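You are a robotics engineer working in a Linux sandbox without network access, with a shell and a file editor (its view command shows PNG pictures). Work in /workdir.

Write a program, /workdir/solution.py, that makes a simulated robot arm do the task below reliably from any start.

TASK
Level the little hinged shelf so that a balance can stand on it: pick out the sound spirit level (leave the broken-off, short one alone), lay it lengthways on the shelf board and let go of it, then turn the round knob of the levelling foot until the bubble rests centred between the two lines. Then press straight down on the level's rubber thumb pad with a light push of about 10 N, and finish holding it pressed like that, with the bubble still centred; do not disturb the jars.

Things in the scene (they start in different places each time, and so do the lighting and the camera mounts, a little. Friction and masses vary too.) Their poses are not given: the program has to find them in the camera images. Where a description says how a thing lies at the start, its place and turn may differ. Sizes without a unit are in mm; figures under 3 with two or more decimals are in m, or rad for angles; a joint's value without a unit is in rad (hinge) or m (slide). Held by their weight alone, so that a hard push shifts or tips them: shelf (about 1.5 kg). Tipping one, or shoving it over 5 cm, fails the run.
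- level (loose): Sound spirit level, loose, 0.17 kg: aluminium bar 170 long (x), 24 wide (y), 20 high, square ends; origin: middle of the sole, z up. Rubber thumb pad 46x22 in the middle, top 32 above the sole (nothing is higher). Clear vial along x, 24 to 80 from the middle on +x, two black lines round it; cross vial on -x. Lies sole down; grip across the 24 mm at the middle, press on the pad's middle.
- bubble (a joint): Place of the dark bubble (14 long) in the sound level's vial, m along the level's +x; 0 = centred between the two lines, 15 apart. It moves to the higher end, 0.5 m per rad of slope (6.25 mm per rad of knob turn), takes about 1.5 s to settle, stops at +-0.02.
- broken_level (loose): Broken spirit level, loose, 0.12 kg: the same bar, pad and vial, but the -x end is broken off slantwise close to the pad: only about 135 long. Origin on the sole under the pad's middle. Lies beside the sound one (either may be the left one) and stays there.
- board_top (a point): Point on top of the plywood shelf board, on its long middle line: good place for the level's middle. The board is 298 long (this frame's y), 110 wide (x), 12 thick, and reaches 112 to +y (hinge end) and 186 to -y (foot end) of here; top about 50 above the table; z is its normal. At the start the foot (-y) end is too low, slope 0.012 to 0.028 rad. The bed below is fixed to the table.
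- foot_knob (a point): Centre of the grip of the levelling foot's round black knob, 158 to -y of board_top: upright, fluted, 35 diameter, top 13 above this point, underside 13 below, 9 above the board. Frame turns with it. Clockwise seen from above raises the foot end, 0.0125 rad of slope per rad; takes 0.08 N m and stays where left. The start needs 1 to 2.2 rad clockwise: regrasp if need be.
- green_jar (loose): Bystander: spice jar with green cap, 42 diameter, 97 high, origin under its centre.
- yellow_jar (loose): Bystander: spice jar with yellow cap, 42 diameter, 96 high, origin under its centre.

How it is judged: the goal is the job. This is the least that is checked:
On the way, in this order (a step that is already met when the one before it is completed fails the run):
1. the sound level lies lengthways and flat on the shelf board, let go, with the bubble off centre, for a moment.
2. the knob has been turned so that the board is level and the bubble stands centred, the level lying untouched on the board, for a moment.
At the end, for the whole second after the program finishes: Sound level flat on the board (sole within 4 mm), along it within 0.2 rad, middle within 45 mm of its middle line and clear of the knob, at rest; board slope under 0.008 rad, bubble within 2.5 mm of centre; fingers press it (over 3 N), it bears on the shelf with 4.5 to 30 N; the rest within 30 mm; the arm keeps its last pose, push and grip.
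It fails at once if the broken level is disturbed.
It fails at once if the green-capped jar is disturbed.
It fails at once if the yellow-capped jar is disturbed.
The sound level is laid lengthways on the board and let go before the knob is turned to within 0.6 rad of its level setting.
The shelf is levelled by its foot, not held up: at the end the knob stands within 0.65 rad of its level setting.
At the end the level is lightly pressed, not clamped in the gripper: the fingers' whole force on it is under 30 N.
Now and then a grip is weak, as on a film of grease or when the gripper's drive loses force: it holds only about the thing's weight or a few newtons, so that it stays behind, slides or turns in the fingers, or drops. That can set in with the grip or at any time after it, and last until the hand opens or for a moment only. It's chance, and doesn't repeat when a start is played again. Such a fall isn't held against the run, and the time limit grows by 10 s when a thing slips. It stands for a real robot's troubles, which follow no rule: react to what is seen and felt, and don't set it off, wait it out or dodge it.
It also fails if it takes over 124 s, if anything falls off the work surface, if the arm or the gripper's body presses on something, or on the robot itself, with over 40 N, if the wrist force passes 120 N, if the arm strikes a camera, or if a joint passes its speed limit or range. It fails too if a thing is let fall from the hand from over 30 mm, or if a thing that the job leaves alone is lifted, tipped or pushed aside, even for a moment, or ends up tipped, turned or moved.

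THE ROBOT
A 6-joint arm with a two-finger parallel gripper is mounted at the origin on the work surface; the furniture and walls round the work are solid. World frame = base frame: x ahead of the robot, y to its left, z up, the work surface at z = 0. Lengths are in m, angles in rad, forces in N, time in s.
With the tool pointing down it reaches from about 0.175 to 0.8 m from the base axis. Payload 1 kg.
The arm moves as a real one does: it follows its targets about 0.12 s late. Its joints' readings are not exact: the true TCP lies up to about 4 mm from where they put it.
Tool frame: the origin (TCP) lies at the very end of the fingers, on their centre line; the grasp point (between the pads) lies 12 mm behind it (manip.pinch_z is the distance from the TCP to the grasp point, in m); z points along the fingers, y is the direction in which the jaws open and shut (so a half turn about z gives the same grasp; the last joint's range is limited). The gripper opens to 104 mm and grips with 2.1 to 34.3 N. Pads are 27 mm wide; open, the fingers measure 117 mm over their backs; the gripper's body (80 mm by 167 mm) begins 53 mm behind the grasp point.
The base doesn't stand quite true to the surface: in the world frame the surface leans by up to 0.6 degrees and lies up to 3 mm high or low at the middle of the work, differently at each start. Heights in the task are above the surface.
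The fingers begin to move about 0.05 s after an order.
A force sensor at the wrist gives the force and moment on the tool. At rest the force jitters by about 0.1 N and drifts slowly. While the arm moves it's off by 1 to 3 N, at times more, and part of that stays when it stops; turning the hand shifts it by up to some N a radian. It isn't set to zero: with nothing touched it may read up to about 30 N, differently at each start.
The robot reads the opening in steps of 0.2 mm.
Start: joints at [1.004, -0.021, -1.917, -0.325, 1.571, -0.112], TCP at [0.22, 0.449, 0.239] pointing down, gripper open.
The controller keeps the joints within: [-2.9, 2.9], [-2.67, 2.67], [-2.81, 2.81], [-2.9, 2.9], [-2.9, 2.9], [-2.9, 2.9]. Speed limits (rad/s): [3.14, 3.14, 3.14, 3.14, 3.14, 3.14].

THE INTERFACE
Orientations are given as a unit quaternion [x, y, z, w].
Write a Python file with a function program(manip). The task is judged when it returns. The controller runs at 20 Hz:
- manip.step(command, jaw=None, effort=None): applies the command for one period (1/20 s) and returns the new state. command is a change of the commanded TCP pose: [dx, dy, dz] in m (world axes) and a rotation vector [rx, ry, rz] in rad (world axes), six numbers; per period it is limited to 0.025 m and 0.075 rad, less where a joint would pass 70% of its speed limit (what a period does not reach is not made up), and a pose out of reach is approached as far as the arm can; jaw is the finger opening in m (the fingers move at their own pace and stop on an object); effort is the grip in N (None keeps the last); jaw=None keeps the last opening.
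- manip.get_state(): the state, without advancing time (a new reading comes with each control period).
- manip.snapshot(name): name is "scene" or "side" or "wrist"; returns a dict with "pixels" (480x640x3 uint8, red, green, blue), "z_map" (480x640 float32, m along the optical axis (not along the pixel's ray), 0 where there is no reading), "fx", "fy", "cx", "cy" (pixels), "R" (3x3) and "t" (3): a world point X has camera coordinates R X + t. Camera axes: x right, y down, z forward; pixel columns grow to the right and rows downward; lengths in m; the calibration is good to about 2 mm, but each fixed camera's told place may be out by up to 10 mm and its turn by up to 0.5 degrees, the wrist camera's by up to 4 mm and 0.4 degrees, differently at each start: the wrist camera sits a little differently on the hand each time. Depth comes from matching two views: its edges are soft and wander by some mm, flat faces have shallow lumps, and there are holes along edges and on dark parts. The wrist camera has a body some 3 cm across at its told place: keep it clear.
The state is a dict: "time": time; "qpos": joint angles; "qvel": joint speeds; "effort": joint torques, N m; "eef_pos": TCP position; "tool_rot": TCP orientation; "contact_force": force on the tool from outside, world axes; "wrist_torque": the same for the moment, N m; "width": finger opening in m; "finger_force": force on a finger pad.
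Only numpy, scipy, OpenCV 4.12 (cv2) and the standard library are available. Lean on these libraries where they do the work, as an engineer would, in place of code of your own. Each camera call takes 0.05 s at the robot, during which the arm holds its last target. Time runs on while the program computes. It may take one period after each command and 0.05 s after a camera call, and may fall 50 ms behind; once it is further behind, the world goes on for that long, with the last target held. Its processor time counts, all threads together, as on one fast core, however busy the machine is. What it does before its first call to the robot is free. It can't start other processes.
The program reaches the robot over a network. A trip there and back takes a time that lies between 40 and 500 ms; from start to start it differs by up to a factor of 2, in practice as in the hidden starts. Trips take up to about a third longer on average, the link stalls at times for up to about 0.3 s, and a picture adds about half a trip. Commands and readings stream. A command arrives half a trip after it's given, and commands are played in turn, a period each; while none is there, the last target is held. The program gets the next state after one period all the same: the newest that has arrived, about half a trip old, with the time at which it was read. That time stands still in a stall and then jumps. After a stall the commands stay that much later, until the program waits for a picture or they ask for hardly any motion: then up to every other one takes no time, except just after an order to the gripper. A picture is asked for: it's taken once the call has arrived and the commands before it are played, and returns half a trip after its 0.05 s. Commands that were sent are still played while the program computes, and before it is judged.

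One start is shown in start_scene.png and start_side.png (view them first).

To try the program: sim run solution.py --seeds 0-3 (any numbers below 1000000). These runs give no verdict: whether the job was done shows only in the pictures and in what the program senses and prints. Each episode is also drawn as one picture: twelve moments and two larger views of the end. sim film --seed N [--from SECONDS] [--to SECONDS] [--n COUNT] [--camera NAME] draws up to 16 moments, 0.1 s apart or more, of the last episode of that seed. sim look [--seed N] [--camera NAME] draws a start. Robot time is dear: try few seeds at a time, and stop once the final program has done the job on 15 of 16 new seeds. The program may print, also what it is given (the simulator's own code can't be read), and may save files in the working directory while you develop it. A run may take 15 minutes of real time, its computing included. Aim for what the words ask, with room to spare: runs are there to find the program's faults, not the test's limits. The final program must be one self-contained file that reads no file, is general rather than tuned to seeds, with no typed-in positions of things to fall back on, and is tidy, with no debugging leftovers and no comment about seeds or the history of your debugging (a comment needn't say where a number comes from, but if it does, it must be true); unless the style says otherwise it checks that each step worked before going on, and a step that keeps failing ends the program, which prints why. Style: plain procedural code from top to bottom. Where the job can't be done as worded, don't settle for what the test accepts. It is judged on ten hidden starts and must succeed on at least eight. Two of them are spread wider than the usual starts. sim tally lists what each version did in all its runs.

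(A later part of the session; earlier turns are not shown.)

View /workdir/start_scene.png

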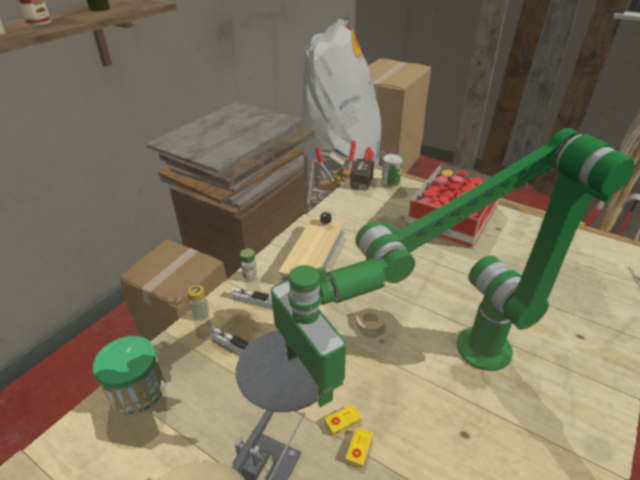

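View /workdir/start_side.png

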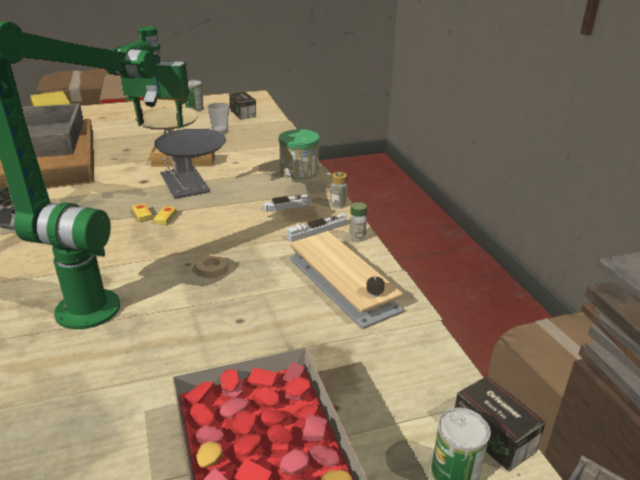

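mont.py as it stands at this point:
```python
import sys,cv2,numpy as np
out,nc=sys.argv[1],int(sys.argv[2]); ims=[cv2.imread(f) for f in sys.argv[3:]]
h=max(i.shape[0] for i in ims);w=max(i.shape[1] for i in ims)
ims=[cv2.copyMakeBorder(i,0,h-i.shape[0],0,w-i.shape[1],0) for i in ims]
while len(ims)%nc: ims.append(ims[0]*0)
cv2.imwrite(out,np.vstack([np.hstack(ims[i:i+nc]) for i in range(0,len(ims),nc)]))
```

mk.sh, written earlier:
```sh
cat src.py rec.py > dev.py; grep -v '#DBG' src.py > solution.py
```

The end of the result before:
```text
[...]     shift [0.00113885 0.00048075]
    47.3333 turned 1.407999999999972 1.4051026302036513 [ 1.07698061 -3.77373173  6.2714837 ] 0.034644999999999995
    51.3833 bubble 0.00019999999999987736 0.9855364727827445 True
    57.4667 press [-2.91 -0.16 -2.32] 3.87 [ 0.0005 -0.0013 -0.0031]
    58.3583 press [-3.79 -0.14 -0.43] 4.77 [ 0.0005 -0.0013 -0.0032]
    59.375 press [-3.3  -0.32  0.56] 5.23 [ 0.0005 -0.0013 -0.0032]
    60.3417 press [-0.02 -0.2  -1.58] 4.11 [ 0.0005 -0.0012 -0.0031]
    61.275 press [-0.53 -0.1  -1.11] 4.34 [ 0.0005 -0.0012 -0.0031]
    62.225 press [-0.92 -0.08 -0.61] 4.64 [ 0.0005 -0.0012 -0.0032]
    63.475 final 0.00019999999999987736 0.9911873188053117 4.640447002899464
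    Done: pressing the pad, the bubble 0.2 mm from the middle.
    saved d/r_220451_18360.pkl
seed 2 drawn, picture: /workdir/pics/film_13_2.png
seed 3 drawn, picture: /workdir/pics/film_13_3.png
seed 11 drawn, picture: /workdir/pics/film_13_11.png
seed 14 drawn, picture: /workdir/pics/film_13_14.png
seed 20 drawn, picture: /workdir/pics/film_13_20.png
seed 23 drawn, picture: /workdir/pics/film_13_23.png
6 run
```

```bash
cd /workdir; python3 mont.py m1.png 3 d/r_*.png; grep -c 'NO CLOSE' o.txt; sim tally; cat src.py
```

View /workdir/m1.png

```text
0
version 1, probe.py: 1 runs, on seeds 0; peak wrist force 1 N, highest fall 0 mm, largest shift of a thing to be left alone 0 mm
version 2, dev.py: 3 runs, on seeds 0,9,23; peak wrist force 2 N, highest fall 0 mm, largest shift of a thing to be left alone 0 mm
version 3, dev.py: 1 runs, on seeds 1; peak wrist force 14 N, highest fall 0 mm, largest shift of a thing to be left alone 0 mm
version 4, dev.py: 2 runs, on seeds 0,9; peak wrist force 12 N, highest fall 0 mm, largest shift of a thing to be left alone 0 mm
version 5, dev.py: 6 runs, on seeds 2-3,11,14,20,23; peak wrist force 13 N, highest fall 2 mm, largest shift of a thing to be left alone 0 mm
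The program as it stands hasn't run.
"""Level the hinged shelf with the sound spirit level, then press the level's thumb pad.

A pose is [x, y, z, yaw, pitch, roll] in the world frame. For the hand it is the pose of the
TCP with z up (against the fingers), x towards the wrist camera and y along the jaws.
"""
import cv2
import numpy as np
from scipy.ndimage import gaussian_filter1d
from scipy.spatial.transform import Rotation

PERIOD = 0.05
FINGERS_DOWN = Rotation.from_euler("x", np.pi)
TRAVEL_Z = 0.27          # fingertip height above everything on the bench
WRIST_RANGE = 2.7        # usable turn of the last joint
WRIST_OFFSET = 0.056     # the hand's distance to the left of the arm's plane

LEVEL_HALF = 0.085
LEVEL_WIDTH = 0.024
PAD_TOP = 0.032
VIAL_X = 0.052
LINE_GAP = 0.015
KNOB_TO_SEAT = 0.158
KNOB_TOP = 0.035         # above the board
KNOB_DIAMETER = 0.035
KNOB_RISE = 0.0033       # per rad clockwise
BUBBLE_BAND = 0.0075     # the part of the bubble that looks dark from above
BUBBLE_PER_RAD = 0.00625

FULL_OPENING = 0.104
PICK_OPENING = 0.048
KNOB_OPENING = 0.075
CARRY_EFFORT = 25.0
KNOB_EFFORT = 15.0
PRESS_FORCE = 10.0
CENTRED = 0.0008         # the knob is turned until the bubble is this near the middle
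GOOD_MATCH = 0.8         # between the vial's picture and its model
CARRY_GAP = 0.034        # under the carried level
UNDER_OVERHANGS = 0.15   # the carried level passes under anything that is only seen higher up

# Where the wrist camera surveys the bench from: bearing, distance from the base, pitch of the hand.
SURVEY = ((0.85, 0.48, -0.1), (0.65, 0.62, -0.25), (0.35, 0.5, -0.1), (-0.05, 0.5, -0.1), (-0.47, 0.5, -0.1))
SURVEY_Z = 0.32

CELL = 0.002             # top-down maps of the bench
MAP_ORIGIN = np.array([0.0, -0.7])
MAP_SHAPE = (450, 750)


def require(condition, why):
    if not condition:
        raise RuntimeError(why)


# ---------------------------------------------------------------- poses

def rotation(pose):
    return Rotation.from_euler("ZYX", pose[..., 3:])


def wrap(angle):
    return (angle + np.pi) % (2 * np.pi) - np.pi


def arm_heading(xy):
    """The first joint's angle with the hand over this point."""
    x, y = xy[..., 0], xy[..., 1]
    return np.arctan2(y, x) - np.arcsin(WRIST_OFFSET / np.hypot(x, y))


def make_pose(position, rot):
    """The yaw is kept within half a turn of the arm, so that blends never wind up the wrist."""
    yaw, pitch, roll = rot.as_euler("ZYX")
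    heading = arm_heading(position)
    return np.r_[position, heading + wrap(yaw - heading), pitch, roll]


def upright(position, yaw):
    return make_pose(position, Rotation.from_euler("z", yaw))


def raised(pose, dz):
    return pose + [0, 0, dz, 0, 0, 0]


def to_world(pose, points):
    return rotation(pose).apply(points) + pose[:3]


def to_local(pose, points):
    return (points - pose[:3]) @ rotation(pose).as_matrix()


def compose(pose, relative):
    """Where something at `relative` in the frame of `pose` is in the world."""
    return make_pose(to_world(pose, relative[:3]), rotation(pose) * rotation(relative))


def end_for_end(pose):
    return compose(pose, np.array([0, 0, 0, np.pi, 0, 0]))


def facing(pose, yaw):
    """The pose or its end-for-end twin, whichever points nearer to this yaw."""
    return pose if np.cos(pose[3] - yaw) > 0 else end_for_end(pose)


def wrist_turn(pose):
    return abs(pose[..., 3] - arm_heading(pose))


# ---------------------------------------------------------------- motion

def hand_pose(arm):
    state = arm["state"]
    return make_pose(state["eef_pos"], Rotation.from_quat(state["tool_rot"]) * FINGERS_DOWN)


def force(arm):
    return np.array(arm["state"]["contact_force"])


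def step_to(arm, pose):
    turn = (rotation(pose) * rotation(arm["target"]).inv()).as_rotvec()
    command = np.r_[pose[:3] - arm["target"][:3], turn]
    arm["state"] = arm["manip"].step(command, jaw=arm["jaw"], effort=arm["effort"])
    arm["target"] = np.array(pose)


def hold(arm, seconds):
    for _ in range(round(seconds / PERIOD)):
        step_to(arm, arm["target"])


def settle(arm):
    """Wait until fresh readings show the arm at rest."""
    hold(arm, 0.4)
    still = 0
    for _ in range(40):
        before = arm["state"]["time"]
        hold(arm, PERIOD)
        if arm["state"]["time"] > before:
            still = still + 1 if np.abs(arm["state"]["qvel"]).max() < 0.012 else 0
        if still >= 2:
            return


def follow(arm, poses, speed=0.25, turn_speed=1.2, stop=None):
    """Run smoothly along a chain of poses. False if stop() cut the motion short."""
    chain = np.vstack([arm["target"], np.asarray(poses) + arm["trim"]])
    legs = np.diff(chain, axis=0)
    times = np.maximum(np.linalg.norm(legs[:, :3], axis=1) / speed,
                       np.linalg.norm(legs[:, 3:], axis=1) / turn_speed)
    knots = np.r_[0, np.cumsum(times + 1e-6)]
    count = int(np.ceil(knots[-1] / PERIOD))
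    ramp = 7
    progress = np.cumsum(np.convolve(np.ones(count), np.hanning(ramp + 2)[1:-1]))
    for t in progress / progress[-1] * knots[-1]:
        step_to(arm, np.array([np.interp(t, knots, column) for column in chain.T]))
        if stop is not None and stop():
            return False
    return True


def reach(arm, pose, speed=0.25):
    """Go to a pose and trim away the servos' standing error there."""
    follow(arm, [pose], speed)
    settle(arm)
    error = pose - hand_pose(arm)
    require(np.linalg.norm(error[:3]) < 0.015, "the arm cannot reach its target")
    arm["trim"] = arm["trim"] + error
    follow(arm, [pose])


def set_jaws(arm, opening, effort):
    """Order the fingers and wait until they have stopped; returns the opening."""
    arm["jaw"], arm["effort"] = opening, effort
    hold(arm, 0.5)
    widths = {}
    for _ in range(50):
        hold(arm, PERIOD)
        widths[arm["state"]["time"]] = arm["state"]["width"]
        recent = list(widths.values())[-4:]
        if len(recent) == 4 and np.ptp(recent) < 0.0003:
            break
    return arm["state"]["width"]


# ---------------------------------------------------------------- seeing

def look(arm):
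    settle(arm)
    picture = arm["manip"].snapshot("wrist")
    arm["state"] = arm["manip"].get_state()
    return make_view(picture, hand_pose(arm), arm["camera_shift"])


def make_view(picture, hand, camera_shift):
    """A wrist picture with its world points; the hand itself and depth jumps are left out."""
    R = np.array(picture["R"])
    eye = -R.T @ picture["t"] + rotation(hand).apply(camera_shift)
    depth = picture["z_map"]
    rows, columns = np.indices(depth.shape, dtype=np.float32)
    rays = np.dstack([(columns - picture["cx"]) / picture["fx"],
                      (rows - picture["cy"]) / picture["fy"], np.ones_like(rows)]) @ R
    points = eye + rays * depth[..., None]
    square = np.ones((3, 3), np.uint8)
    jump = cv2.dilate(depth, square) - cv2.erode(np.where(depth > 0, depth, np.float32(9)), square)
    local = to_local(hand, points)
    own = (depth > 0) & (local[..., 2] > -0.008) & (np.abs(local[..., 0]) < 0.04) & (np.abs(local[..., 1]) < 0.09)
    valid = (depth > 0) & (jump < 0.012) & (cv2.dilate(own.astype(np.uint8), square, iterations=4) == 0)
    bright = picture["pixels"].max(axis=2).astype(np.float32)
    return {"R": R, "eye": eye, "depth": depth, "points": points, "valid": valid,
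            "shade": bright / np.median(bright[valid]),
            "K": np.array([[picture["fx"], 0, picture["cx"]], [0, picture["fy"], picture["cy"]], [0, 0, 1]])}


def fit_plane(points, tolerances):
    """z = a x + b y + c through the points, shedding outliers at each tolerance in turn."""
    design = np.c_[points[:, :2], np.ones(len(points))]
    plane = np.array([0, 0, np.median(points[:, 2])])
    for tolerance in tolerances:
        near = np.abs(design @ plane - points[:, 2]) < tolerance
        plane = np.linalg.lstsq(design[near], points[near, 2], rcond=None)[0]
    return plane


def height_over(plane, points):
    return points[..., 2] - points[..., :2] @ plane[:2] - plane[2]


def cells(points):
    index = np.floor((points[..., :2] - MAP_ORIGIN) / CELL).astype(int)
    return tuple(np.clip(index[..., axis], 0, MAP_SHAPE[axis] - 1) for axis in (0, 1))


def disc(diameter):
    size = int(diameter / CELL) // 2 * 2 + 1
    return cv2.getStructuringElement(cv2.MORPH_ELLIPSE, (size, size))


def patches(points, narrowest):
    """The solid patches that the points form from above, as (outline cells' xy, member points)."""
    grid = np.zeros(MAP_SHAPE, np.uint8)
    index = cells(points)
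    grid[index] = 1
    grid = cv2.morphologyEx(grid, cv2.MORPH_CLOSE, disc(0.010))
    grid = cv2.morphologyEx(grid, cv2.MORPH_OPEN, disc(narrowest))
    count, labels = cv2.connectedComponents(grid)
    owner = labels[index]
    return [((np.argwhere(labels == k) + 0.5) * CELL + MAP_ORIGIN, points[owner == k])
            for k in range(1, count)]


def box_of(xy):
    """Centre, direction, length and width of the rectangle with these points' moments."""
    variances, axes = np.linalg.eigh(np.cov(xy.T))
    width, length = np.sqrt(12 * variances)
    return xy.mean(axis=0), np.arctan2(axes[1, 1], axes[0, 1]), length, width


def gather(views):
    points = np.vstack([view["points"][view["valid"]] for view in views])
    shade = np.concatenate([view["shade"][view["valid"]] for view in views])
    return points, shade


def fit_bar(pose, points):
    """Lay a level's pose on the bar round its pad; also gives how far the bar runs either way."""
    points = points[np.linalg.norm(points - pose[:3], axis=1) < 0.12]
    for corridor in (0.022, 0.017, 0.016):
        local = to_local(pose, points)
        local = local[(np.abs(local[:, 1]) < corridor) & (local[:, 2] > 0.012) & (local[:, 2] < PAD_TOP + 0.006)]
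        footprint = np.unique(np.round(local[np.abs(local[:, 0]) < LEVEL_HALF, :2] / CELL), axis=0) * CELL
        if len(footprint) < 100:
            return pose, [0.0, 0.0]
        slope, offset = np.polyfit(footprint[:, 0], footprint[:, 1], 1)
        pose = compose(pose, np.array([0, offset, 0, np.arctan(slope), 0, 0]))
    along = local[np.abs(local[:, 1]) < 0.009, 0]
    ends = []
    for side in (along, -along):
        stations = np.r_[0.03, np.sort(side[side > 0.03]), 1.0]
        ends.append(stations[np.argmax(np.diff(stations) > 0.008)])
    return pose, ends


def find_sound_level(views, table, known=None):
    """Pose of the level whose bar runs its full length on both sides of the black pad, or None.

    At the place of a level already known to be sound, one whole half in view is enough.
    """
    points, shade = gather(views)
    height = height_over(table, points)
    keep = (height > 0.010) & (height < 0.13)
    points, shade = points[keep], shade[keep]
    for darkness in (0.4, 0.55, 0.28, 0.7):
        for outline, pad in patches(points[shade < darkness], 0.014):
            centre, yaw, length, width = box_of(outline)
            if not (0.036 < length < 0.058 and 0.014 < width < 0.034):
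                continue
            pose = np.r_[centre, 0, yaw, 0, 0]
            local = to_local(pose, pad)
            top = local[(np.abs(local[:, 0]) < 0.016) & (np.abs(local[:, 1]) < 0.007)]
            if len(top) < 30:
                continue
            slope, pose[2] = np.polyfit(top[:, 0], top[:, 2], 1)
            pose[4] = -np.arctan(slope) if abs(slope) > 0.09 else 0.0
            pose, ends = fit_bar(compose(pose, np.array([0, 0, -PAD_TOP, 0, 0, 0])), points)
            print('cand',darkness,pose.round(4),round(slope,3),round(length,4),round(width,4),np.round(ends,4)) #DBG
            same = known is not None and np.linalg.norm(pose[:3] - known[:3]) < 0.016
            if abs((max(ends) if same else min(ends)) - LEVEL_HALF) < 0.012:
                if abs(sum(ends) - 2 * LEVEL_HALF) < 0.005:
                    pose[:3] = to_world(pose, [(ends[0] - ends[1]) / 2, 0, 0])
                return pose
    return None


def find_board(points, table):
    """Pose of the seat for the level on the board, x towards the knob; or None."""
    height = height_over(table, points)
    for outline, top in patches(points[(height > 0.036) & (height < 0.092)], 0.06):
        centre, yaw, length, width = box_of(outline)
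        if not (0.25 < length < 0.33 and 0.09 < width < 0.13):
            continue
        plane = fit_plane(top[::4], (0.008, 0.004, 0.002))
        knobs = patches(top[height_over(plane, top) > 0.024], 0.02)
        if not knobs:
            continue
        knob = max((k[0] for k in knobs), key=len).mean(axis=0)
        axis = np.array([np.cos(yaw), np.sin(yaw)])
        axis *= np.sign(axis @ (knob - centre))
        seat = knob - KNOB_TO_SEAT * axis
        yaw = np.arctan2(axis[1], axis[0])
        pitch, roll = -plane[:2] @ axis, plane[:2] @ [-axis[1], axis[0]]
        return np.r_[seat, plane @ [*seat, 1], yaw, pitch, roll]
    return None


def find_knob(view, guess):
    """Middle of the knob's top near the guess, or None."""
    points = view["points"][view["valid"]]
    points = points[(np.linalg.norm(points[:, :2] - guess[:2], axis=1) < 0.04)
                    & (np.abs(points[:, 2] - guess[2]) < 0.013)]
    if len(points) < 500:
        return None
    top = np.median(points[:, 2])
    hull = cv2.convexHull((points[points[:, 2] > top - 0.004, :2] - guess[:2]).astype(np.float32) * 1000)
    moments = cv2.moments(hull)
    print('knob dia',np.sqrt(4 * moments["m00"] / np.pi),top) #DBG
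    if abs(np.sqrt(4 * moments["m00"] / np.pi) / 1000 - KNOB_DIAMETER) > 0.008:
        return None
    return np.r_[guess[:2] + np.array([moments["m10"], moments["m01"]]) / moments["m00"] / 1000, top]


def read_bubble(view, level):
    """Match two lines and a bubble to the level's +x half: the bubble's offset, and the match (1 is perfect)."""
    step = 0.0002
    along = np.arange(0.028, 0.077, step)
    strip = to_world(level, sheet(along, np.linspace(-0.003, 0.003, 7), PAD_TOP - 0.001))
    image = (strip - view["eye"]) @ view["R"].T @ view["K"].T
    pixels = (image[:, :2] / image[:, 2:]).reshape(len(along), -1, 2).astype(np.float32)
    profile = cv2.remap(view["shade"], pixels, None, cv2.INTER_LINEAR).mean(axis=1)
    profile -= profile.mean()
    offsets = np.arange(-0.020, 0.0201, step)
    x = along - (VIAL_X + np.arange(-0.005, 0.0051, step))[:, None, None]
< truncated lines 372-475 >
... TRAVEL_Z)[0], disc(0.03))
    sole = to_local(grip, sheet(np.linspace(-LEVEL_HALF, LEVEL_HALF, 9), (0,), 0))

    def assess(hands):
        soles = hands[:, None, :3] + sole @ rotation(hands).as_matrix().transpose(0, 2, 1)
        body = arm_underside(hands)
        lift = np.maximum((under_level[cells(soles)] - soles[..., 2]).max(axis=1) + CARRY_GAP,
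                          (under_arm[cells(body)] - body[..., 2]).max(axis=1) + 0.02)
        return hands[:, 2] + lift, hazard[cells(soles)].max(axis=1), board[cells(soles)].any(axis=1)

    options = []
    for goal in (compose(seat, grip), compose(end_for_end(seat), grip)):
        middle = (start + goal) / 2
        vias = np.array([middle + [dx, dy, 0, share * (goal[3] - start[3]), 0, 0]
                         for dx in np.linspace(-0.3, 0.12, 8) for dy in np.linspace(-0.2, 0.2, 5)
                         for share in (-0.6, 0, 0.6)])
        vias = vias[np.hypot(vias[:, 0], vias[:, 1]) > 0.2]
        paths = carry_paths(start, goal, vias, 24)
        z, risk, _ = (value.reshape(len(vias), -1) for value in assess(paths.reshape(-1, 6)))
        legs = np.diff(paths, axis=1)
        travel = np.linalg.norm(legs[..., :2], axis=2) + 0.1 * np.abs(legs[..., 3])
        cost = (travel * (1 + 12 * risk[:, 1:] + 15 * z[:, 1:])).sum(axis=1)
        reach_out = np.hypot(paths[..., 0], paths[..., 1])
        cost += 100 * ((wrist_turn(paths) > WRIST_RANGE) | (reach_out < 0.25) | (reach_out > 0.76)).any(axis=1)
        body = arm_underside(goal[None])[0]
        cost += 10 * (body[:, 2] < under_arm[cells(body)] + 0.005).any()
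        options.append((cost.min(), goal, vias[np.argmin(cost)]))
    cost, goal, via = min(options, key=lambda option: option[0])
    require(cost < 100, "there is no way to the board within the arm's range")
    path = carry_paths(start, goal, via[None], 80)[0]
    z, risk, over_board = assess(path)
    z = np.minimum(np.maximum.accumulate(z), np.maximum.accumulate(z[::-1])[::-1])
    legs = np.diff(path, axis=0)
    travel = np.r_[0, np.cumsum(np.linalg.norm(legs[:, :2], axis=1) + 0.05 * np.abs(legs[:, 3]))]
    path[:, 2] = (z[None] - 0.8 * np.abs(travel[:, None] - travel[None])).max(axis=1)
    clear = np.flatnonzero(risk[:max(np.argmax(over_board) - 3, 0)] < 0.3)
    edge = clear[-1] + 1 if len(clear) else 1
    print('carry',cost,via.round(3),goal.round(3),path[::8,2].round(3),edge) #DBG
    return [leg for leg in (path[:1], path[1:edge], path[edge:]) if len(leg)], goal


# ---------------------------------------------------------------- laying the level on the board

def rise(arm, z):
    here = arm["target"] - arm["trim"]
    if here[2] < z:
        follow(arm, [raised(here, z - here[2])])


def lower(arm, pose, speed, limit):
    """Move to a pose below, stopping where the hand is pushed back with over `limit`. True if it got there."""
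    rest = force(arm)
    arrived = follow(arm, [pose], speed, stop=lambda: force(arm)[2] - rest[2] > limit)
    if arrived:
        settle(arm)
    if arrived and force(arm)[2] - rest[2] <= limit:
        return True
    follow(arm, [hand_pose(arm)])
    settle(arm)
    return False


def survey(arm):
    rise(arm, TRAVEL_Z)
    arm["jaw"] = FULL_OPENING
    views = []
    for bearing, distance, pitch in SURVEY:
        follow(arm, [[distance * np.cos(bearing), distance * np.sin(bearing), SURVEY_Z, bearing, pitch, 0]], 0.3)
        views.append(look(arm))
    return views


def find_again(arm, table):
    """Look for the level where the hand lost or left it, then over the whole bench."""
    rise(arm, TRAVEL_Z)
    arm["jaw"] = FULL_OPENING
    follow(arm, [upright(np.r_[arm["target"][:2], TRAVEL_Z], arm["target"][3])])
    level = find_sound_level([look(arm)], table)
    return level if level is not None else find_sound_level(survey(arm), table)


def grasp_level(arm, level, bench, table):
    """Close the hand on the level after a second, close look; returns the level's pose and the grip."""
    grip = plan_grip(level, bench, table)
    hand = compose(level, grip)
    arm["jaw"] = PICK_OPENING
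    follow(arm, [raised(hand, TRAVEL_Z - hand[2])], 0.3)
    follow(arm, [raised(hand, 0.11)])
    seen = find_sound_level([look(arm)], table, level)
    if seen is not None and np.linalg.norm(seen[:3] - level[:3]) < 0.02:
        level = facing(seen, level[3])
    else: print('NO CLOSE FIT') #DBG
    hand = compose(level, grip)
    reach(arm, raised(hand, 0.04))
    settle(arm)
    if lower(arm, hand, 0.04, 6.0):
        print('grasp err',(hand_pose(arm)-hand).round(4),force(arm)) #DBG
        set_jaws(arm, 0.0, CARRY_EFFORT)
    print(arm['state']['time'],'width',arm['state']['width'],force(arm)) #DBG
    return level, grip


def hand_empty(arm):
    return arm["state"]["width"] < 0.005


def slip_since(first, view, level):
    """How far the level has moved in the fingers, from the depth at which the wrist camera sees it."""
    local = to_local(level, first["points"])
    on_level = ((np.abs(local[..., 0]) < LEVEL_HALF - 0.004) & (np.abs(local[..., 1]) < 0.008)
                & (np.abs(local[..., 2] - 0.025) < 0.012) & (first["depth"] > 0) & (view["depth"] > 0))
    return np.percentile(np.abs(view["depth"] - first["depth"])[on_level], 80) if on_level.any() else np.inf


def set_down(arm, z):
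    """Lower the held level till it stands, which should be with the TCP at height z."""
    here = arm["target"] - arm["trim"]
    goal = raised(here, z - here[2])
    if not lower(arm, raised(goal, 0.004), 0.03, 5.0):
        # It hangs low or askew: a loose grip lets it come flat.
        set_jaws(arm, 0.0, 3.0)
        if not lower(arm, raised(goal, 0.004), 0.02, 5.0):
            return
    lower(arm, raised(goal, -0.006), 0.005, 2.0)
    print(arm['state']['time'],'down',(hand_pose(arm)-goal).round(4),force(arm)) #DBG


def carry_level(arm, level, grip, seat, bench, table):
    """Take the held level to its seat, or put it down on the way if it slips. True if it got there."""
    legs, goal = plan_carry(level, grip, seat, bench, table)
    first = look(arm)
    for leg in legs:
        follow(arm, leg, 0.15, 0.9, stop=lambda: hand_empty(arm))
        slip = slip_since(first, look(arm), level)
        print(arm['state']['time'],'slip',slip,arm['state']['width'],force(arm)) #DBG
        if hand_empty(arm):
            print("The level slipped out of the hand.")
            return False
        if slip > 0.005 and leg is not legs[-1]:
            print("The level slid in the fingers; putting it down.")
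            set_down(arm, table @ [*leg[-1, :2], 1] + grip[2])
            return False
    set_down(arm, goal[2])
    return True


def let_go(arm, opening, lift):
    require(set_jaws(arm, opening, CARRY_EFFORT) > opening - 0.005, "the fingers do not open")
    rise(arm, arm["target"][2] + lift)


def lies_on_seat(level, seat):
    x, y, z = to_local(seat, level[:3])
    return (abs(x) < 0.025 and abs(y) < 0.025 and abs(z) < 0.006
            and abs(np.sin(level[3] - seat[3])) < 0.1 and abs(level[4]) < 0.09)


def view_level(arm, level, table):
    """Look at the level on the board, the camera over its +x half: its pose (or None) and the view."""
    follow(arm, [upright(level[:3] + [0, 0, 0.11], level[3])])
    view = look(arm)
    seen = find_sound_level([view], table, level)
    return (None if seen is None else facing(seen, level[3])), view


def lay_level(arm):
    """Get the sound level onto the board; returns its pose, a view of it, the seat and the table's plane."""
    views = survey(arm)
    points, _ = gather(views)
    table = fit_plane(points[np.abs(points[:, 2]) < 0.02][::20], (0.012, 0.005, 0.003))
    seat = find_board(points, table)
    require(seat is not None, "the shelf board is not to be seen")
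    level = find_sound_level(views, table)
    require(level is not None, "the sound level is not to be seen")
    bench = without_level(points, level, table)
    for _ in range(4):
        if not lies_on_seat(level, seat):
            level, grip = grasp_level(arm, level, bench, table)
            gripped = abs(arm["state"]["width"] - LEVEL_WIDTH) < 0.003
            arrived = gripped and carry_level(arm, level, grip, seat, bench, table)
            let_go(arm, PICK_OPENING, 0.05)
            level = facing(seat, arm["target"][3]) if arrived else None
        if level is not None:
            level, view = view_level(arm, level, table)
        if level is not None and lies_on_seat(level, seat):
            return level, view, seat, table
        print("The level is not on its seat; looking for it.")
        level = find_again(arm, table)
        require(level is not None, "the sound level is not to be seen lying sole down")
    raise RuntimeError("the level could not be laid on the board")


# ---------------------------------------------------------------- levelling and pressing

def measure_bubble(arm, level, table):
    """Go and read the bubble; returns the level's pose and the bubble's offset along it."""
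    for _ in range(3):
        seen, view = view_level(arm, level, table)
        level = level if seen is None else seen
        offset, match = read_bubble(view, level)
        print(arm['state']['time'],'bubble',offset,match,seen is not None) #DBG
        if match > GOOD_MATCH:
            return level, offset
        if read_bubble(view, end_for_end(level))[1] > match:
            level = end_for_end(level)
    raise RuntimeError("the bubble cannot be read")


def sight_knob(arm, knob, yaw):
    follow(arm, [upright(knob + [0, 0, 0.025], yaw)])
    for _ in range(3):
        seen = find_knob(look(arm), knob)
        if seen is not None:
            return seen
    raise RuntimeError("the knob is not to be seen")


def calibrate_on_knob(arm, knob, yaw):
    """Sight the knob with the hand at two turns: the difference tells how far off the camera sits.

    Ends with the hand at `yaw`; returns the knob's true place.
    """
    sightings, frames = [], []
    for turn in (yaw - np.copysign(1.6, yaw - arm_heading(knob)), yaw):
        sightings.append(sight_knob(arm, knob, turn))
        frames.append(rotation(hand_pose(arm)).as_matrix()[:, :2])
    shift = np.linalg.solve((frames[0] - frames[1])[:2], (sightings[1] - sightings[0])[:2])
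    print('shift',shift) #DBG
    require(np.linalg.norm(shift) < 0.012, "the two sightings of the knob disagree")
    arm["camera_shift"][:2] += shift
    return sightings[1] + frames[1] @ shift


def turn_knob(arm, knob, yaw, clockwise):
    """Grip the knob with the hand at `yaw`, turn it, following its rise, and let go."""
    hand = upright(knob - [0, 0, 0.02], yaw)
    reach(arm, raised(hand, 0.028))
    settle(arm)
    if lower(arm, hand, 0.04, 6.0) and abs(set_jaws(arm, 0.0, KNOB_EFFORT) - KNOB_DIAMETER) < 0.004:
        rest = force(arm)
        follow(arm, [hand + [0, 0, KNOB_RISE * clockwise, -clockwise, 0, 0]], turn_speed=0.7,
               stop=lambda: np.linalg.norm(force(arm) - rest) > 20)
        settle(arm)
        print(arm['state']['time'],'turned',clockwise,hand[3]-hand_pose(arm)[3],force(arm)-rest,arm['state']['width']) #DBG
    else:
        print("The fingers did not get hold of the knob.")
    let_go(arm, KNOB_OPENING, 0.045)


def centre_bubble(arm, level, offset, seat, table):
    """Turn the knob and read the bubble by turns until it is centred; returns the level's pose."""
    knob = to_world(seat, [KNOB_TO_SEAT, 0, KNOB_TOP])
    heading = arm_heading(knob)
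    for _ in range(6):
        if abs(offset) <= CENTRED:
            break
        clockwise = np.clip(-offset * np.sign(np.cos(level[3] - seat[3])) / BUBBLE_PER_RAD, -2.5, 2.5)
        # Start so as to end near the yaw from which the bubble is read.
        yaw = heading + np.clip(wrap(level[3] - heading) + clockwise,
                                -2.5 + max(clockwise, 0), 2.5 + min(clockwise, 0))
        arm["jaw"] = KNOB_OPENING
        if arm["camera_shift"].any():
            knob = sight_knob(arm, knob, yaw)
        else:
            knob = calibrate_on_knob(arm, knob, yaw)
        turn_knob(arm, knob, yaw, clockwise)
        knob[2] += KNOB_RISE * clockwise
        level, offset = measure_bubble(arm, level, table)
    require(abs(offset) <= CENTRED, "the knob does not bring the bubble to the middle")
    return level


def mean_force(arm):
    readings = []
    for _ in range(6):
        hold(arm, PERIOD)
        readings.append(force(arm))
    return np.mean(readings, axis=0)


def press_pad(arm, level):
    """Press on the pad with the closed fingertips, easing off any sideways force. True if the push holds."""
    pad = upright(to_world(level, [0, 0, PAD_TOP]), level[3])
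    arm["jaw"], arm["effort"] = 0.0, 10.0
    reach(arm, raised(pad, 0.008))
    settle(arm)
    rest = mean_force(arm)
    follow(arm, [raised(pad, -0.006)], 0.005, stop=lambda: force(arm)[2] - rest[2] > 2.5)
    settle(arm)
    for _ in range(16):
        excess = mean_force(arm) - rest - [0, 0, PRESS_FORCE]
        print(arm['state']['time'],'press',excess.round(2),round(arm['state']['finger_force'],2),to_local(pad,hand_pose(arm)[:3]).round(4)) #DBG
        if abs(excess[2]) < 0.8 and np.linalg.norm(excess[:2]) < 1.5:
            break
        follow(arm, [arm["target"] - arm["trim"] + np.r_[np.clip(excess * 0.00018, -0.0015, 0.0015), 0, 0, 0]])
        hold(arm, 0.3)
        if np.linalg.norm(hand_pose(arm)[:3] - pad[:3]) > 0.01:
            return False
    return abs(mean_force(arm)[2] - rest[2] - PRESS_FORCE) < 2.5


def do_job(arm):
    level, view, seat, table = lay_level(arm)
    offset, match = read_bubble(view, level)
    other_match = read_bubble(view, end_for_end(level))[1]
    print(arm['state']['time'],'laid',to_local(seat,level[:3]),offset,match,other_match) #DBG
    if match < max(GOOD_MATCH, other_match):
        level, offset = measure_bubble(arm, end_for_end(level) if other_match > match else level, table)
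    for _ in range(3):
        level = centre_bubble(arm, level, offset, seat, table)
        if press_pad(arm, level):
            offset, match = read_bubble(look(arm), level)
            print(arm['state']['time'],'final',offset,match,arm['state']['finger_force']) #DBG
            if match > GOOD_MATCH and abs(offset) < 2 * CENTRED:
                print(f"Done: pressing the pad, the bubble {1000 * abs(offset):.1f} mm from the middle.")
                return
        print("The press did not end as it should; trying again.")
        rise(arm, level[2] + 0.08)
        arm["jaw"] = PICK_OPENING
        level, offset = measure_bubble(arm, level, table)
    raise RuntimeError("the pad could not be pressed with the bubble centred")


def program(manip):
    arm = {"manip": manip, "state": manip.get_state(), "jaw": FULL_OPENING, "effort": CARRY_EFFORT,
           "trim": np.zeros(6), "camera_shift": np.zeros(3)}
    arm["target"] = hand_pose(arm)
    try:
        do_job(arm)
    except RuntimeError as why:
        print(f"Stopped: {why}.")
```

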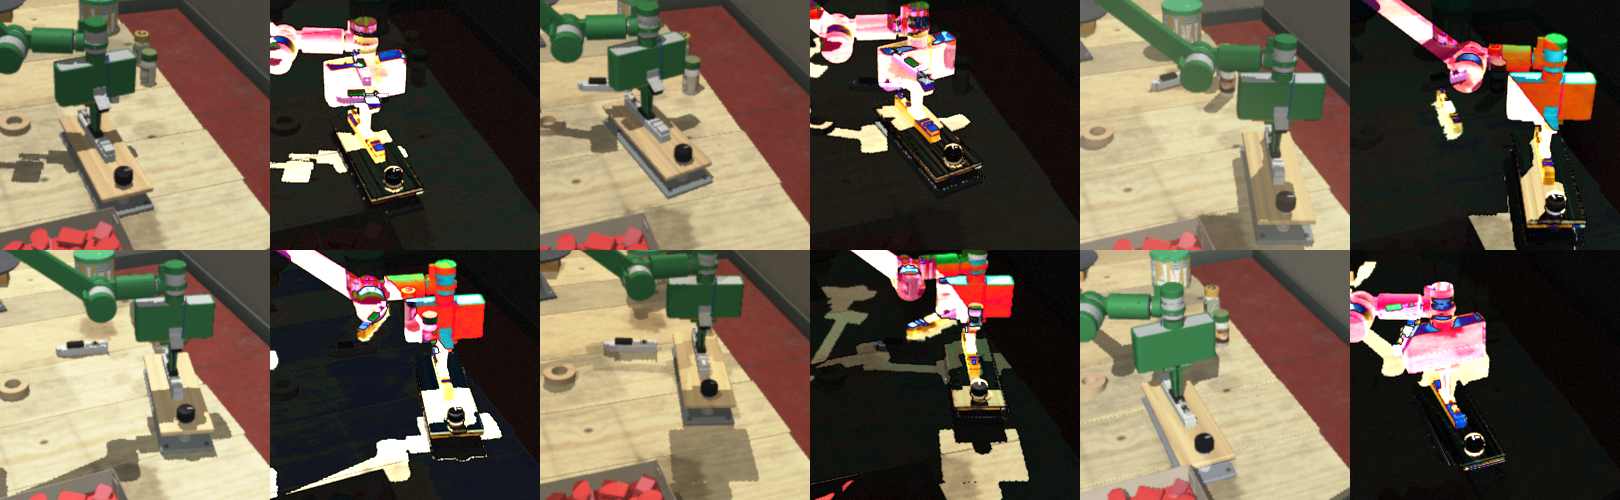

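```bash
cd /workdir; python3 - <<'E'
s=open('src.py').read()
def rep(a,b):
    global s
    assert s.count(a)==1,a
    s=s.replace(a,b)
def cut(a,b,new):
    global s
    i=s.index(a); j=s.index(b,i); s=s[:i]+new+s[j:]
rep('''def settle(arm):
    """Wait until fresh readings show the arm at rest."""
    hold(arm, 0.4)''','''def settle(arm, at_least=0.4):
    """Wait until fresh readings show the arm at rest."""
    hold(arm, at_least)''')
rep('''    follow(arm, [pose], speed)
    settle(arm)
    error''','''    follow(arm, [pose])
    hold(arm, 0.2)
    arm["manip"].snapshot("wrist")  # comes back only when every command has been played
    settle(arm, 0.1)
    error''')
rep("def reach(arm, pose, speed=0.25)","def reach(arm, pose)")
rep('''    arm["trim"] = arm["trim"] + error
    follow(arm, [pose])
''','''    arm["trim"] = arm["trim"] + error
    follow(arm, [pose])
    settle(arm)
''')
s=s.replace("    reach(arm, raised(hand, 0.04))\n    settle(arm)\n","    reach(arm, raised(hand, 0.04))\n").replace("    reach(arm, raised(hand, 0.028))\n    settle(arm)\n","    reach(arm, raised(hand, 0.028))\n").replace("    reach(arm, raised(pad, 0.008))\n    settle(arm)\n","    reach(arm, raised(pad, 0.008))\n")
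cut("def set_jaws","# ---------------------------------------------------------------- seeing",'''def set_jaws(arm, opening, effort):
    """Order the fingers and wait until they have moved and stopped again; returns the opening."""
    before = arm["state"]["width"]
    arm["jaw"], arm["effort"] = opening, effort
    widths = {}
    for _ in range(50):
        hold(arm, PERIOD)
        widths[arm["state"]["time"]] = arm["state"]["width"]
        recent = list(widths.values())[-4:]
        if len(recent) == 4 and np.ptp(recent) < 0.0003 and abs(recent[-1] - before) > 0.002:
            break
    return arm["state"]["width"]


''')
rep('''    for darkness in (0.4, 0.55, 0.28, 0.7):
''','''    best, best_error = None, np.inf
    for darkness in (0.4, 0.55, 0.28, 0.7):
''')
cut("            same = known is not None","def find_board",'''            if known is None or np.linalg.norm(pose[:3] - known[:3]) > 0.016:
                shortest, error = min(ends), np.abs(np.subtract(ends, LEVEL_HALF)).max()
            else:
                shortest, error = max(ends), abs(max(ends) - LEVEL_HALF)
            if abs(shortest - LEVEL_HALF) < 0.012 and error < best_error:
                if abs(sum(ends) - 2 * LEVEL_HALF) < 0.005:
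                    pose[:3] = to_world(pose, [(ends[0] - ends[1]) / 2, 0, 0])
                best, best_error = pose, error
        if best_error < 0.006:
            break
    return best


''')
rep("GOOD_MATCH = 0.8  ","GOOD_MATCH = 0.85 ")
s=s.replace("lower(arm, hand, 0.04, 6.0)","lower(arm, hand, 0.03, 6.0)")
cut("def set_down","    lower(arm, raised(goal, -0.006)",'''def set_down(arm, z, slipped):
    """Lower the held level till it stands; unless it has slipped, that is with the TCP at height z."""
    here = arm["target"] - arm["trim"]
    goal = raised(here, z - here[2])
    if not lower(arm, raised(goal, 0.004), 0.012 if slipped else 0.03, 5.0):
        # It hangs low or askew: a loose grip lets it come flat.
        arm["effort"] = 3.0
        settle(arm)
        if not lower(arm, raised(goal, 0.004), 0.012, 5.0):
            return
''')
rep('''        if slip > 0.005 and leg is not legs[-1]:
''','''        slipped = slip > 0.005
        if slipped and leg is not legs[-1]:
''')
rep('''            set_down(arm, table @ [*leg[-1, :2], 1] + grip[2])
''','''            ground = level[2] if leg is legs[0] else table @ [*leg[-1, :2], 1]
            set_down(arm, ground + grip[2], slipped)
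''')
rep("set_down(arm, goal[2])","set_down(arm, goal[2], slipped)")
rep('''np.linalg.norm(excess[:2]) < 1.5''','''np.linalg.norm(excess[:2]) < 1.8''')
rep('''        follow(arm, [arm["target"] - arm["trim"] + np.r_[np.clip(excess * 0.00018, -0.0015, 0.0015), 0, 0, 0]])
        hold(arm, 0.3)
''','''        give = np.clip(excess * PRESS_GIVE, -0.0015, 0.0015)
        follow(arm, [arm["target"] - arm["trim"] + np.r_[give, 0, 0, 0]])
        hold(arm, 0.4)
''')
rep("for _ in range(16):\n        excess","for _ in range(12):\n        excess")
rep("PRESS_FORCE = 10.0\n","PRESS_FORCE = 10.0\nPRESS_GIVE = np.array([0.00011, 0.00011, 0.00018])  # m that the hand yields per N of excess force\n")
rep("as (outline cells' xy, member points)","each as (its cells' xy, its points)")
s=s.replace("outline","area")
open('src.py','w').write(s)
E
sh mk.sh
cat > drop.py <<'E'

# ---- development only: open the jaws briefly part-way through the first carry
_f=follow; _pc=plan_carry; _st={'n':0}
def plan_carry(*a):
    legs,goal=_pc(*a); _st['n']+=1; _st['path']=np.vstack(legs); _st['edge']=len(_st['path'])-len(legs[-1]); return legs,goal
_s=step_to
def step_to(arm,pose):
    if _st['n']==1:
        P=_st['path']; i=np.argmin(np.linalg.norm(P[:,:2]-(pose-arm['trim'])[:2],axis=1)); e=_st['edge']
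        at=int(e+FRAC*(80-e))
        if i>=at and _st.get('k',0)<6:
            _st['k']=_st.get('k',0)+1; j=arm['jaw']; arm['jaw']=0.027; _s(arm,pose); arm['jaw']=j; return
    _s(arm,pose)
E
for x in "4 -0.4" "6 0.35" "8 0.6"; do set -- $x; (cat src.py; echo "FRAC=$2"; cat drop.py rec.py) > drop$1.py; sim run drop$1.py --seeds $1 | grep -v -e 'knob dia' -e 'grasp err' | cut -c1-170; done
```

```text
seed 4: ran (96.32 s, 1.26 s of it while the program computed)
  peaks (forces smoothed over 0.04 s; joint_speed as a share of its limit): {'wrist_N': 11.76, 'joint_speed': 0.42}
  printed:
    cand 0.4 [ 5.1690e-01  1.6640e-01 -2.0000e-04  2.9362e+00  0.0000e+00  0.0000e+00] 0.001 0.0444 0.0247 [0.0511 0.0851]
    cand 0.4 [ 5.2010e-01  3.1500e-01 -4.0000e-04  2.6783e+00  0.0000e+00  0.0000e+00] 0.0 0.0466 0.0236 [0.09   0.0853]
    grip [0.    0.    0.005 3.142 0.    0.   ] 0.022
    cand 0.4 [5.1800e-01 1.6750e-01 5.0000e-04 2.9666e+00 0.0000e+00 0.0000e+00] -0.0 0.0438 0.0225 [0.0524 0.0846]
    cand 0.4 [5.2060e-01 3.1530e-01 6.0000e-04 2.6823e+00 0.0000e+00 0.0000e+00] 0.003 0.0468 0.0226 [0.0816 0.083 ]
    22.6667 width 0.023829 [-14.86113853   2.73263191  -4.65995591]
    carry 1.4109836631342803 [ 0.36   0.176  0.031  1.489 -0.005  0.002] [ 0.559 -0.163  0.056  1.312 -0.01   0.004] [0.041 0.042 0.042 0.042 0.042 0.042 0.042 0.042 0.04
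    25.6417 slip 0.0011885136 0.023829 [-15.07337693   2.47722579  -6.84976717]
    30.7083 slip 0.08851318 0.000507 [-15.13188213  -1.26708504  -5.1755744 ]
    The level slipped out of the hand.
    The level is not on its seat; looking for it.
    cand 0.4 [4.6420e-01 6.0000e-04 3.0000e-04 1.3653e+00 0.0000e+00 0.0000e+00] -0.009 0.0437 0.0198 [0.0829 0.0836]
    grip [0.    0.    0.007 0.    0.15  0.   ] 0.022
    cand 0.4 [4.6400e-01 7.0000e-04 8.0000e-04 1.3674e+00 0.0000e+00 0.0000e+00] -0.001 0.0452 0.0218 [0.0839 0.0893]
    43.4833 width 0.023829 [-15.52187317  -1.32040121  -4.04979337]
    carry 0.404374550706389 [ 0.511 -0.082  0.033  1.307  0.145  0.002] [ 0.559 -0.163  0.058  1.312  0.14   0.004] [0.043 0.047 0.064 0.079 0.092 0.095 0.095 0.095 0.095
    46.5417 slip 0.0011393994 0.023829 [-15.52985543  -1.55187487  -6.46667632]
    48.9167 slip 0.0011694969 0.023829 [-15.092938    -1.21053418  -6.55471331]
    51.1917 slip 0.0011854842 0.023829 [-14.81476062  -1.34573565  -6.6488198 ]
    55.6083 down [ 0.0009 -0.0004  0.0008 -0.002   0.0007 -0.003 ] [-14.25734494  -1.46664144  -0.75525228]
    cand 0.4 [ 0.5604 -0.1604  0.0517  1.3151  0.      0.    ] 0.012 0.0466 0.022 [0.0835 0.082 ]
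    59.0333 laid [-0.0034725   0.00054848  0.00099465] -0.00020000000000012022 0.6313398405712002 0.9616133020257438
    cand 0.4 [ 0.5599 -0.1618  0.0517  1.3121  0.      0.    ] 0.008 0.0457 0.0223 [0.0764 0.0836]
    63.4667 bubble -0.0066000000000000815 0.9749714537208732 True
    shift [-0.00099915  0.00027021]
    77.9833 turned 1.056000000000013 1.050570436622288 [0.50407221 1.01409658 6.43357076] 0.034644999999999995
    cand 0.4 [ 0.5608 -0.1601  0.0531  1.3086  0.      0.    ] -0.006 0.0445 0.0217 [0.0717 0.0842]
    82.1667 bubble -1.214306433183765e-16 0.9817794257623774 True
    87.5 press [-2.83  0.74 -1.21] 4.4 [0.     0.002  0.0036]
    88.5 press [-3.1   0.97 -0.46] 4.77 [0.     0.0021 0.0036]
    89.6333 press [-3.49  0.97  0.81] 5.35 [0.     0.0021 0.0035]
    90.7 press [-2.47  0.7   0.44] 5.24 [0.     0.002  0.0035]
    91.7583 press [-0.64  0.22 -0.89] 4.58 [0.     0.002  0.0036]
    92.8083 press [-0.96  0.3  -0.38] 4.8 [0.     0.002  0.0036]
    94.2167 final -1.214306433183765e-16 0.9791394370991053 4.796214531212399
    Done: pressing the pad, the bubble 0.0 mm from the middle.
    saved d/r_221000_15870.pkl
seed 4 drawn, picture: /workdir/pics/film_14_4.png
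1 run
seed 6: ran (44.83 s, 0.9 s of it while the program computed)
  peaks (forces smoothed over 0.04 s; joint_speed as a share of its limit): {'wrist_N': 2.36, 'joint_speed': 0.38}
  printed:
    cand 0.4 [ 0.3079  0.4962 -0.0108  3.7521  0.      0.    ] -0.041 0.0476 0.0191 [0.0311 0.032 ]
    cand 0.4 [ 0.5059  0.2994  0.0066 -2.653   0.      0.    ] 0.007 0.0469 0.0235 [0.0516 0.0855]
    cand 0.4 [0.5371 0.077  0.0057 2.0174 0.     0.    ] 0.01 0.0456 0.0229 [0.0856 0.0857]
    grip [0.    0.    0.005 3.142 0.    0.   ] 0.022
    cand 0.4 [0.5379 0.0784 0.0066 2.0241 0.     0.    ] 0.005 0.0458 0.022 [0.0883 0.0826]
    20.15 width 0.023829 [-7.01536749 12.90400991  3.51857903]
    carry 0.6150467349798767 [ 0.558 -0.023  0.036 -1.676  0.014 -0.004] [ 0.46  -0.127  0.06  -1.626  0.028 -0.007] [0.047 0.047 0.055 0.075 0.092 0.098 0.098 0.098 0.09
    22.8083 slip 0.0011767122 0.023829 [-7.13012067 12.65308835 -0.08778606]
    25.0667 slip 0.0011769161 0.023829 [-8.35694417 12.18698766  0.65267868]
    27.15 slip 0.06620851 0.000507 [-8.20516448 12.34987134  2.14059879]
    The level slipped out of the hand.
    The level is not on its seat; looking for it.
    cand 0.4 [ 0.5054  0.2992  0.0067 -2.652   0.      0.    ] 0.007 0.046 0.0235 [0.0511 0.0856]
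    cand 0.55 [ 4.6060e-01 -2.1000e-02 -2.6000e-03 -3.2278e+00 -3.0310e-01 -1.0000e-02] 0.313 0.0558 0.0144 [0.0383 0.0556]
    cand 0.55 [ 0.5058  0.2995  0.0067 -2.6534  0.      0.    ] 0.007 0.0477 0.0248 [0.0516 0.0851]
    cand 0.28 [ 0.5057  0.2995  0.0067 -2.653   0.      0.    ] 0.006 0.0459 0.0225 [0.0515 0.0852]
    cand 0.7 [ 0.5066  0.2999  0.0067 -2.6527  0.      0.    ] 0.006 0.0517 0.0249 [0.0525 0.0842]
    cand 0.7 [0.6549 0.3312 0.0693 2.1293 0.2909 0.0179] -0.3 0.0411 0.0335 [0.03 0.03]
    Stopped: the sound level is not to be seen lying sole down.
    saved d/r_221085_7070.pkl
seed 6 drawn, picture: /workdir/pics/film_15_6.png
1 run
seed 8: ran (104.8 s, 1.55 s of it while the program computed)
  peaks (forces smoothed over 0.04 s; joint_speed as a share of its limit): {'wrist_N': 11.13, 'joint_speed': 0.38}
  printed:
    cand 0.4 [ 0.289   0.5829  0.054   1.9983 -0.9525 -0.3311] 1.526 0.0369 0.0159 [0.0525 0.0773]
    cand 0.4 [4.3530e-01 3.0260e-01 1.0000e-03 2.9703e+00 0.0000e+00 0.0000e+00] -0.003 0.0456 0.0228 [0.0525 0.0867]
    cand 0.4 [4.4400e-01 1.4000e-01 9.0000e-04 2.3779e+00 0.0000e+00 0.0000e+00] -0.005 0.0471 0.021 [0.0862 0.0854]
    cand 0.4 [0.6377 0.2827 0.0444 1.9654 0.     0.    ] -0.032 0.0453 0.0295 [0.03 0.03]
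    grip [0.    0.    0.005 3.142 0.    0.   ] 0.022
    cand 0.4 [ 0.4325 -0.0247 -0.0085 -3.0164  0.      0.    ] -0.017 0.0574 0.0177 [0.0503 0.0574]
    cand 0.4 [4.4340e-01 1.4280e-01 1.8000e-03 2.3792e+00 0.0000e+00 0.0000e+00] 0.001 0.046 0.0215 [0.0842 0.0853]
    21.4417 width 0.023829 [-0.60342518  7.23378043 11.57025402]
    carry 0.7381778006440997 [ 4.480e-01  1.060e-01  3.100e-02 -1.446e+00  1.100e-02 -1.000e-03] [ 4.520e-01 -1.290e-01  5.600e-02 -1.384e+00  2.200e-02 -1.000e-03] [0.04
    24.5667 slip 0.0011567026 0.023829 [-0.41802279  7.37653437  9.66065017]
    26.85 slip 0.0012005628 0.023829 [1.42076284 8.43371746 9.61348969]
    29.8833 slip 0.06752063 0.000507 [ 1.81584166  8.0630291  11.60792494]
    The level slipped out of the hand.
    The level is not on its seat; looking for it.
    cand 0.4 [0.4568 0.0338 0.0339 1.5221 0.3747 0.0288] -0.394 0.0385 0.019 [0.03   0.0831]
    cand 0.55 [0.4568 0.0328 0.0343 1.5231 0.3721 0.0279] -0.391 0.0405 0.0191 [0.03  0.082]
    cand 0.7 [ 0.4545 -0.025   0.0546  1.5277  0.2245  0.0038] -0.228 0.0507 0.0179 [0.0931 0.03  ]
    cand 0.7 [0.4571 0.0319 0.0347 1.5197 0.3686 0.0114] -0.386 0.042 0.0196 [0.03   0.0811]
    cand 0.4 [4.3510e-01 3.0240e-01 1.1000e-03 2.9725e+00 0.0000e+00 0.0000e+00] -0.002 0.0469 0.0239 [0.0526 0.0867]
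    cand 0.4 [0.455  0.0344 0.0328 1.5234 0.3775 0.0054] -0.397 0.0432 0.0239 [0.0836 0.0848]
    cand 0.4 [ 0.6402  0.278   0.0443  1.9093  0.1632 -0.0263] -0.167 0.0457 0.0291 [0.03 0.03]
    grip [0.    0.    0.005 0.    0.    0.   ] 0.022
    cand 0.4 [0.4539 0.0323 0.0342 1.5121 0.3721 0.0096] -0.39 0.0425 0.0203 [0.0861 0.0889]
    55.7667 width 0.024335999999999997 [ 1.39550135  0.89891565 12.50895276]
    carry 0.4571694650338547 [ 0.453 -0.048  0.048  1.635  0.175  0.006] [ 4.520e-01 -1.290e-01  5.600e-02  1.757e+00 -2.200e-02  1.000e-03] [0.078 0.087 0.094 0.099 0.1 
    58.95 slip 0.0011833801 0.024335999999999997 [ 1.46420911  0.92848374 10.84450627]
    61.6167 slip 0.0011897028 0.024335999999999997 [2.10163568 0.07357585 9.54402471]
    65.975 down [ 0.0008 -0.      0.0008  0.0003 -0.0006 -0.001 ] [ 3.93631336 -0.34775139 14.84084657]
    cand 0.4 [ 0.4507 -0.1272  0.0515  1.7502  0.      0.    ] 0.018 0.0457 0.0216 [0.0829 0.0863]
    69.0917 laid [-0.00063436 -0.00047657  0.00043496] -0.009400000000000065 0.6227804734202791 0.9807773918011162
    cand 0.4 [ 0.4521 -0.1225  0.0515  1.7496  0.      0.    ] 0.031 0.0481 0.0215 [0.0867 0.0861]
    73.4667 bubble -0.012400000000000046 0.9886253494893333 True
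    shift [ 0.00083838 -0.00140553]
    87.3167 turned 1.9840000000000073 1.9789170491139418 [-1.38727459  8.9897913   8.56920854] 0.034644999999999995
    cand 0.4 [ 0.4505 -0.1225  0.0539  1.7513  0.      0.    ] -0.008 0.0479 0.0213 [0.0867 0.0863]
    90.95 bubble -0.00020000000000012022 0.9836848752769866 True
    97.1417 press [-3.    0.61 -0.04] 5.01 [ 0.0005  0.0025 -0.0007]
    98.2583 press [-3.11  0.71  0.06] 5.07 [ 0.0005  0.0025 -0.0007]
    99.3167 press [-2.86  0.6   0.69] 5.37 [ 0.0005  0.0025 -0.0007]
    100.3583 press [-0.77  0.04 -1.  ] 4.53 [ 0.0005  0.0025 -0.0007]
    101.4 press [-0.94  0.17 -0.74] 4.67 [ 0.0005  0.0025 -0.0007]
    102.7333 final -0.00020000000000012022 0.9741172985690115 4.669809532866793
    Done: pressing the pad, the bubble 0.2 mm from the middle.
    saved d/r_221271_254.pkl
seed 8 drawn, picture: /workdir/pics/film_16_8.png
1 run
```

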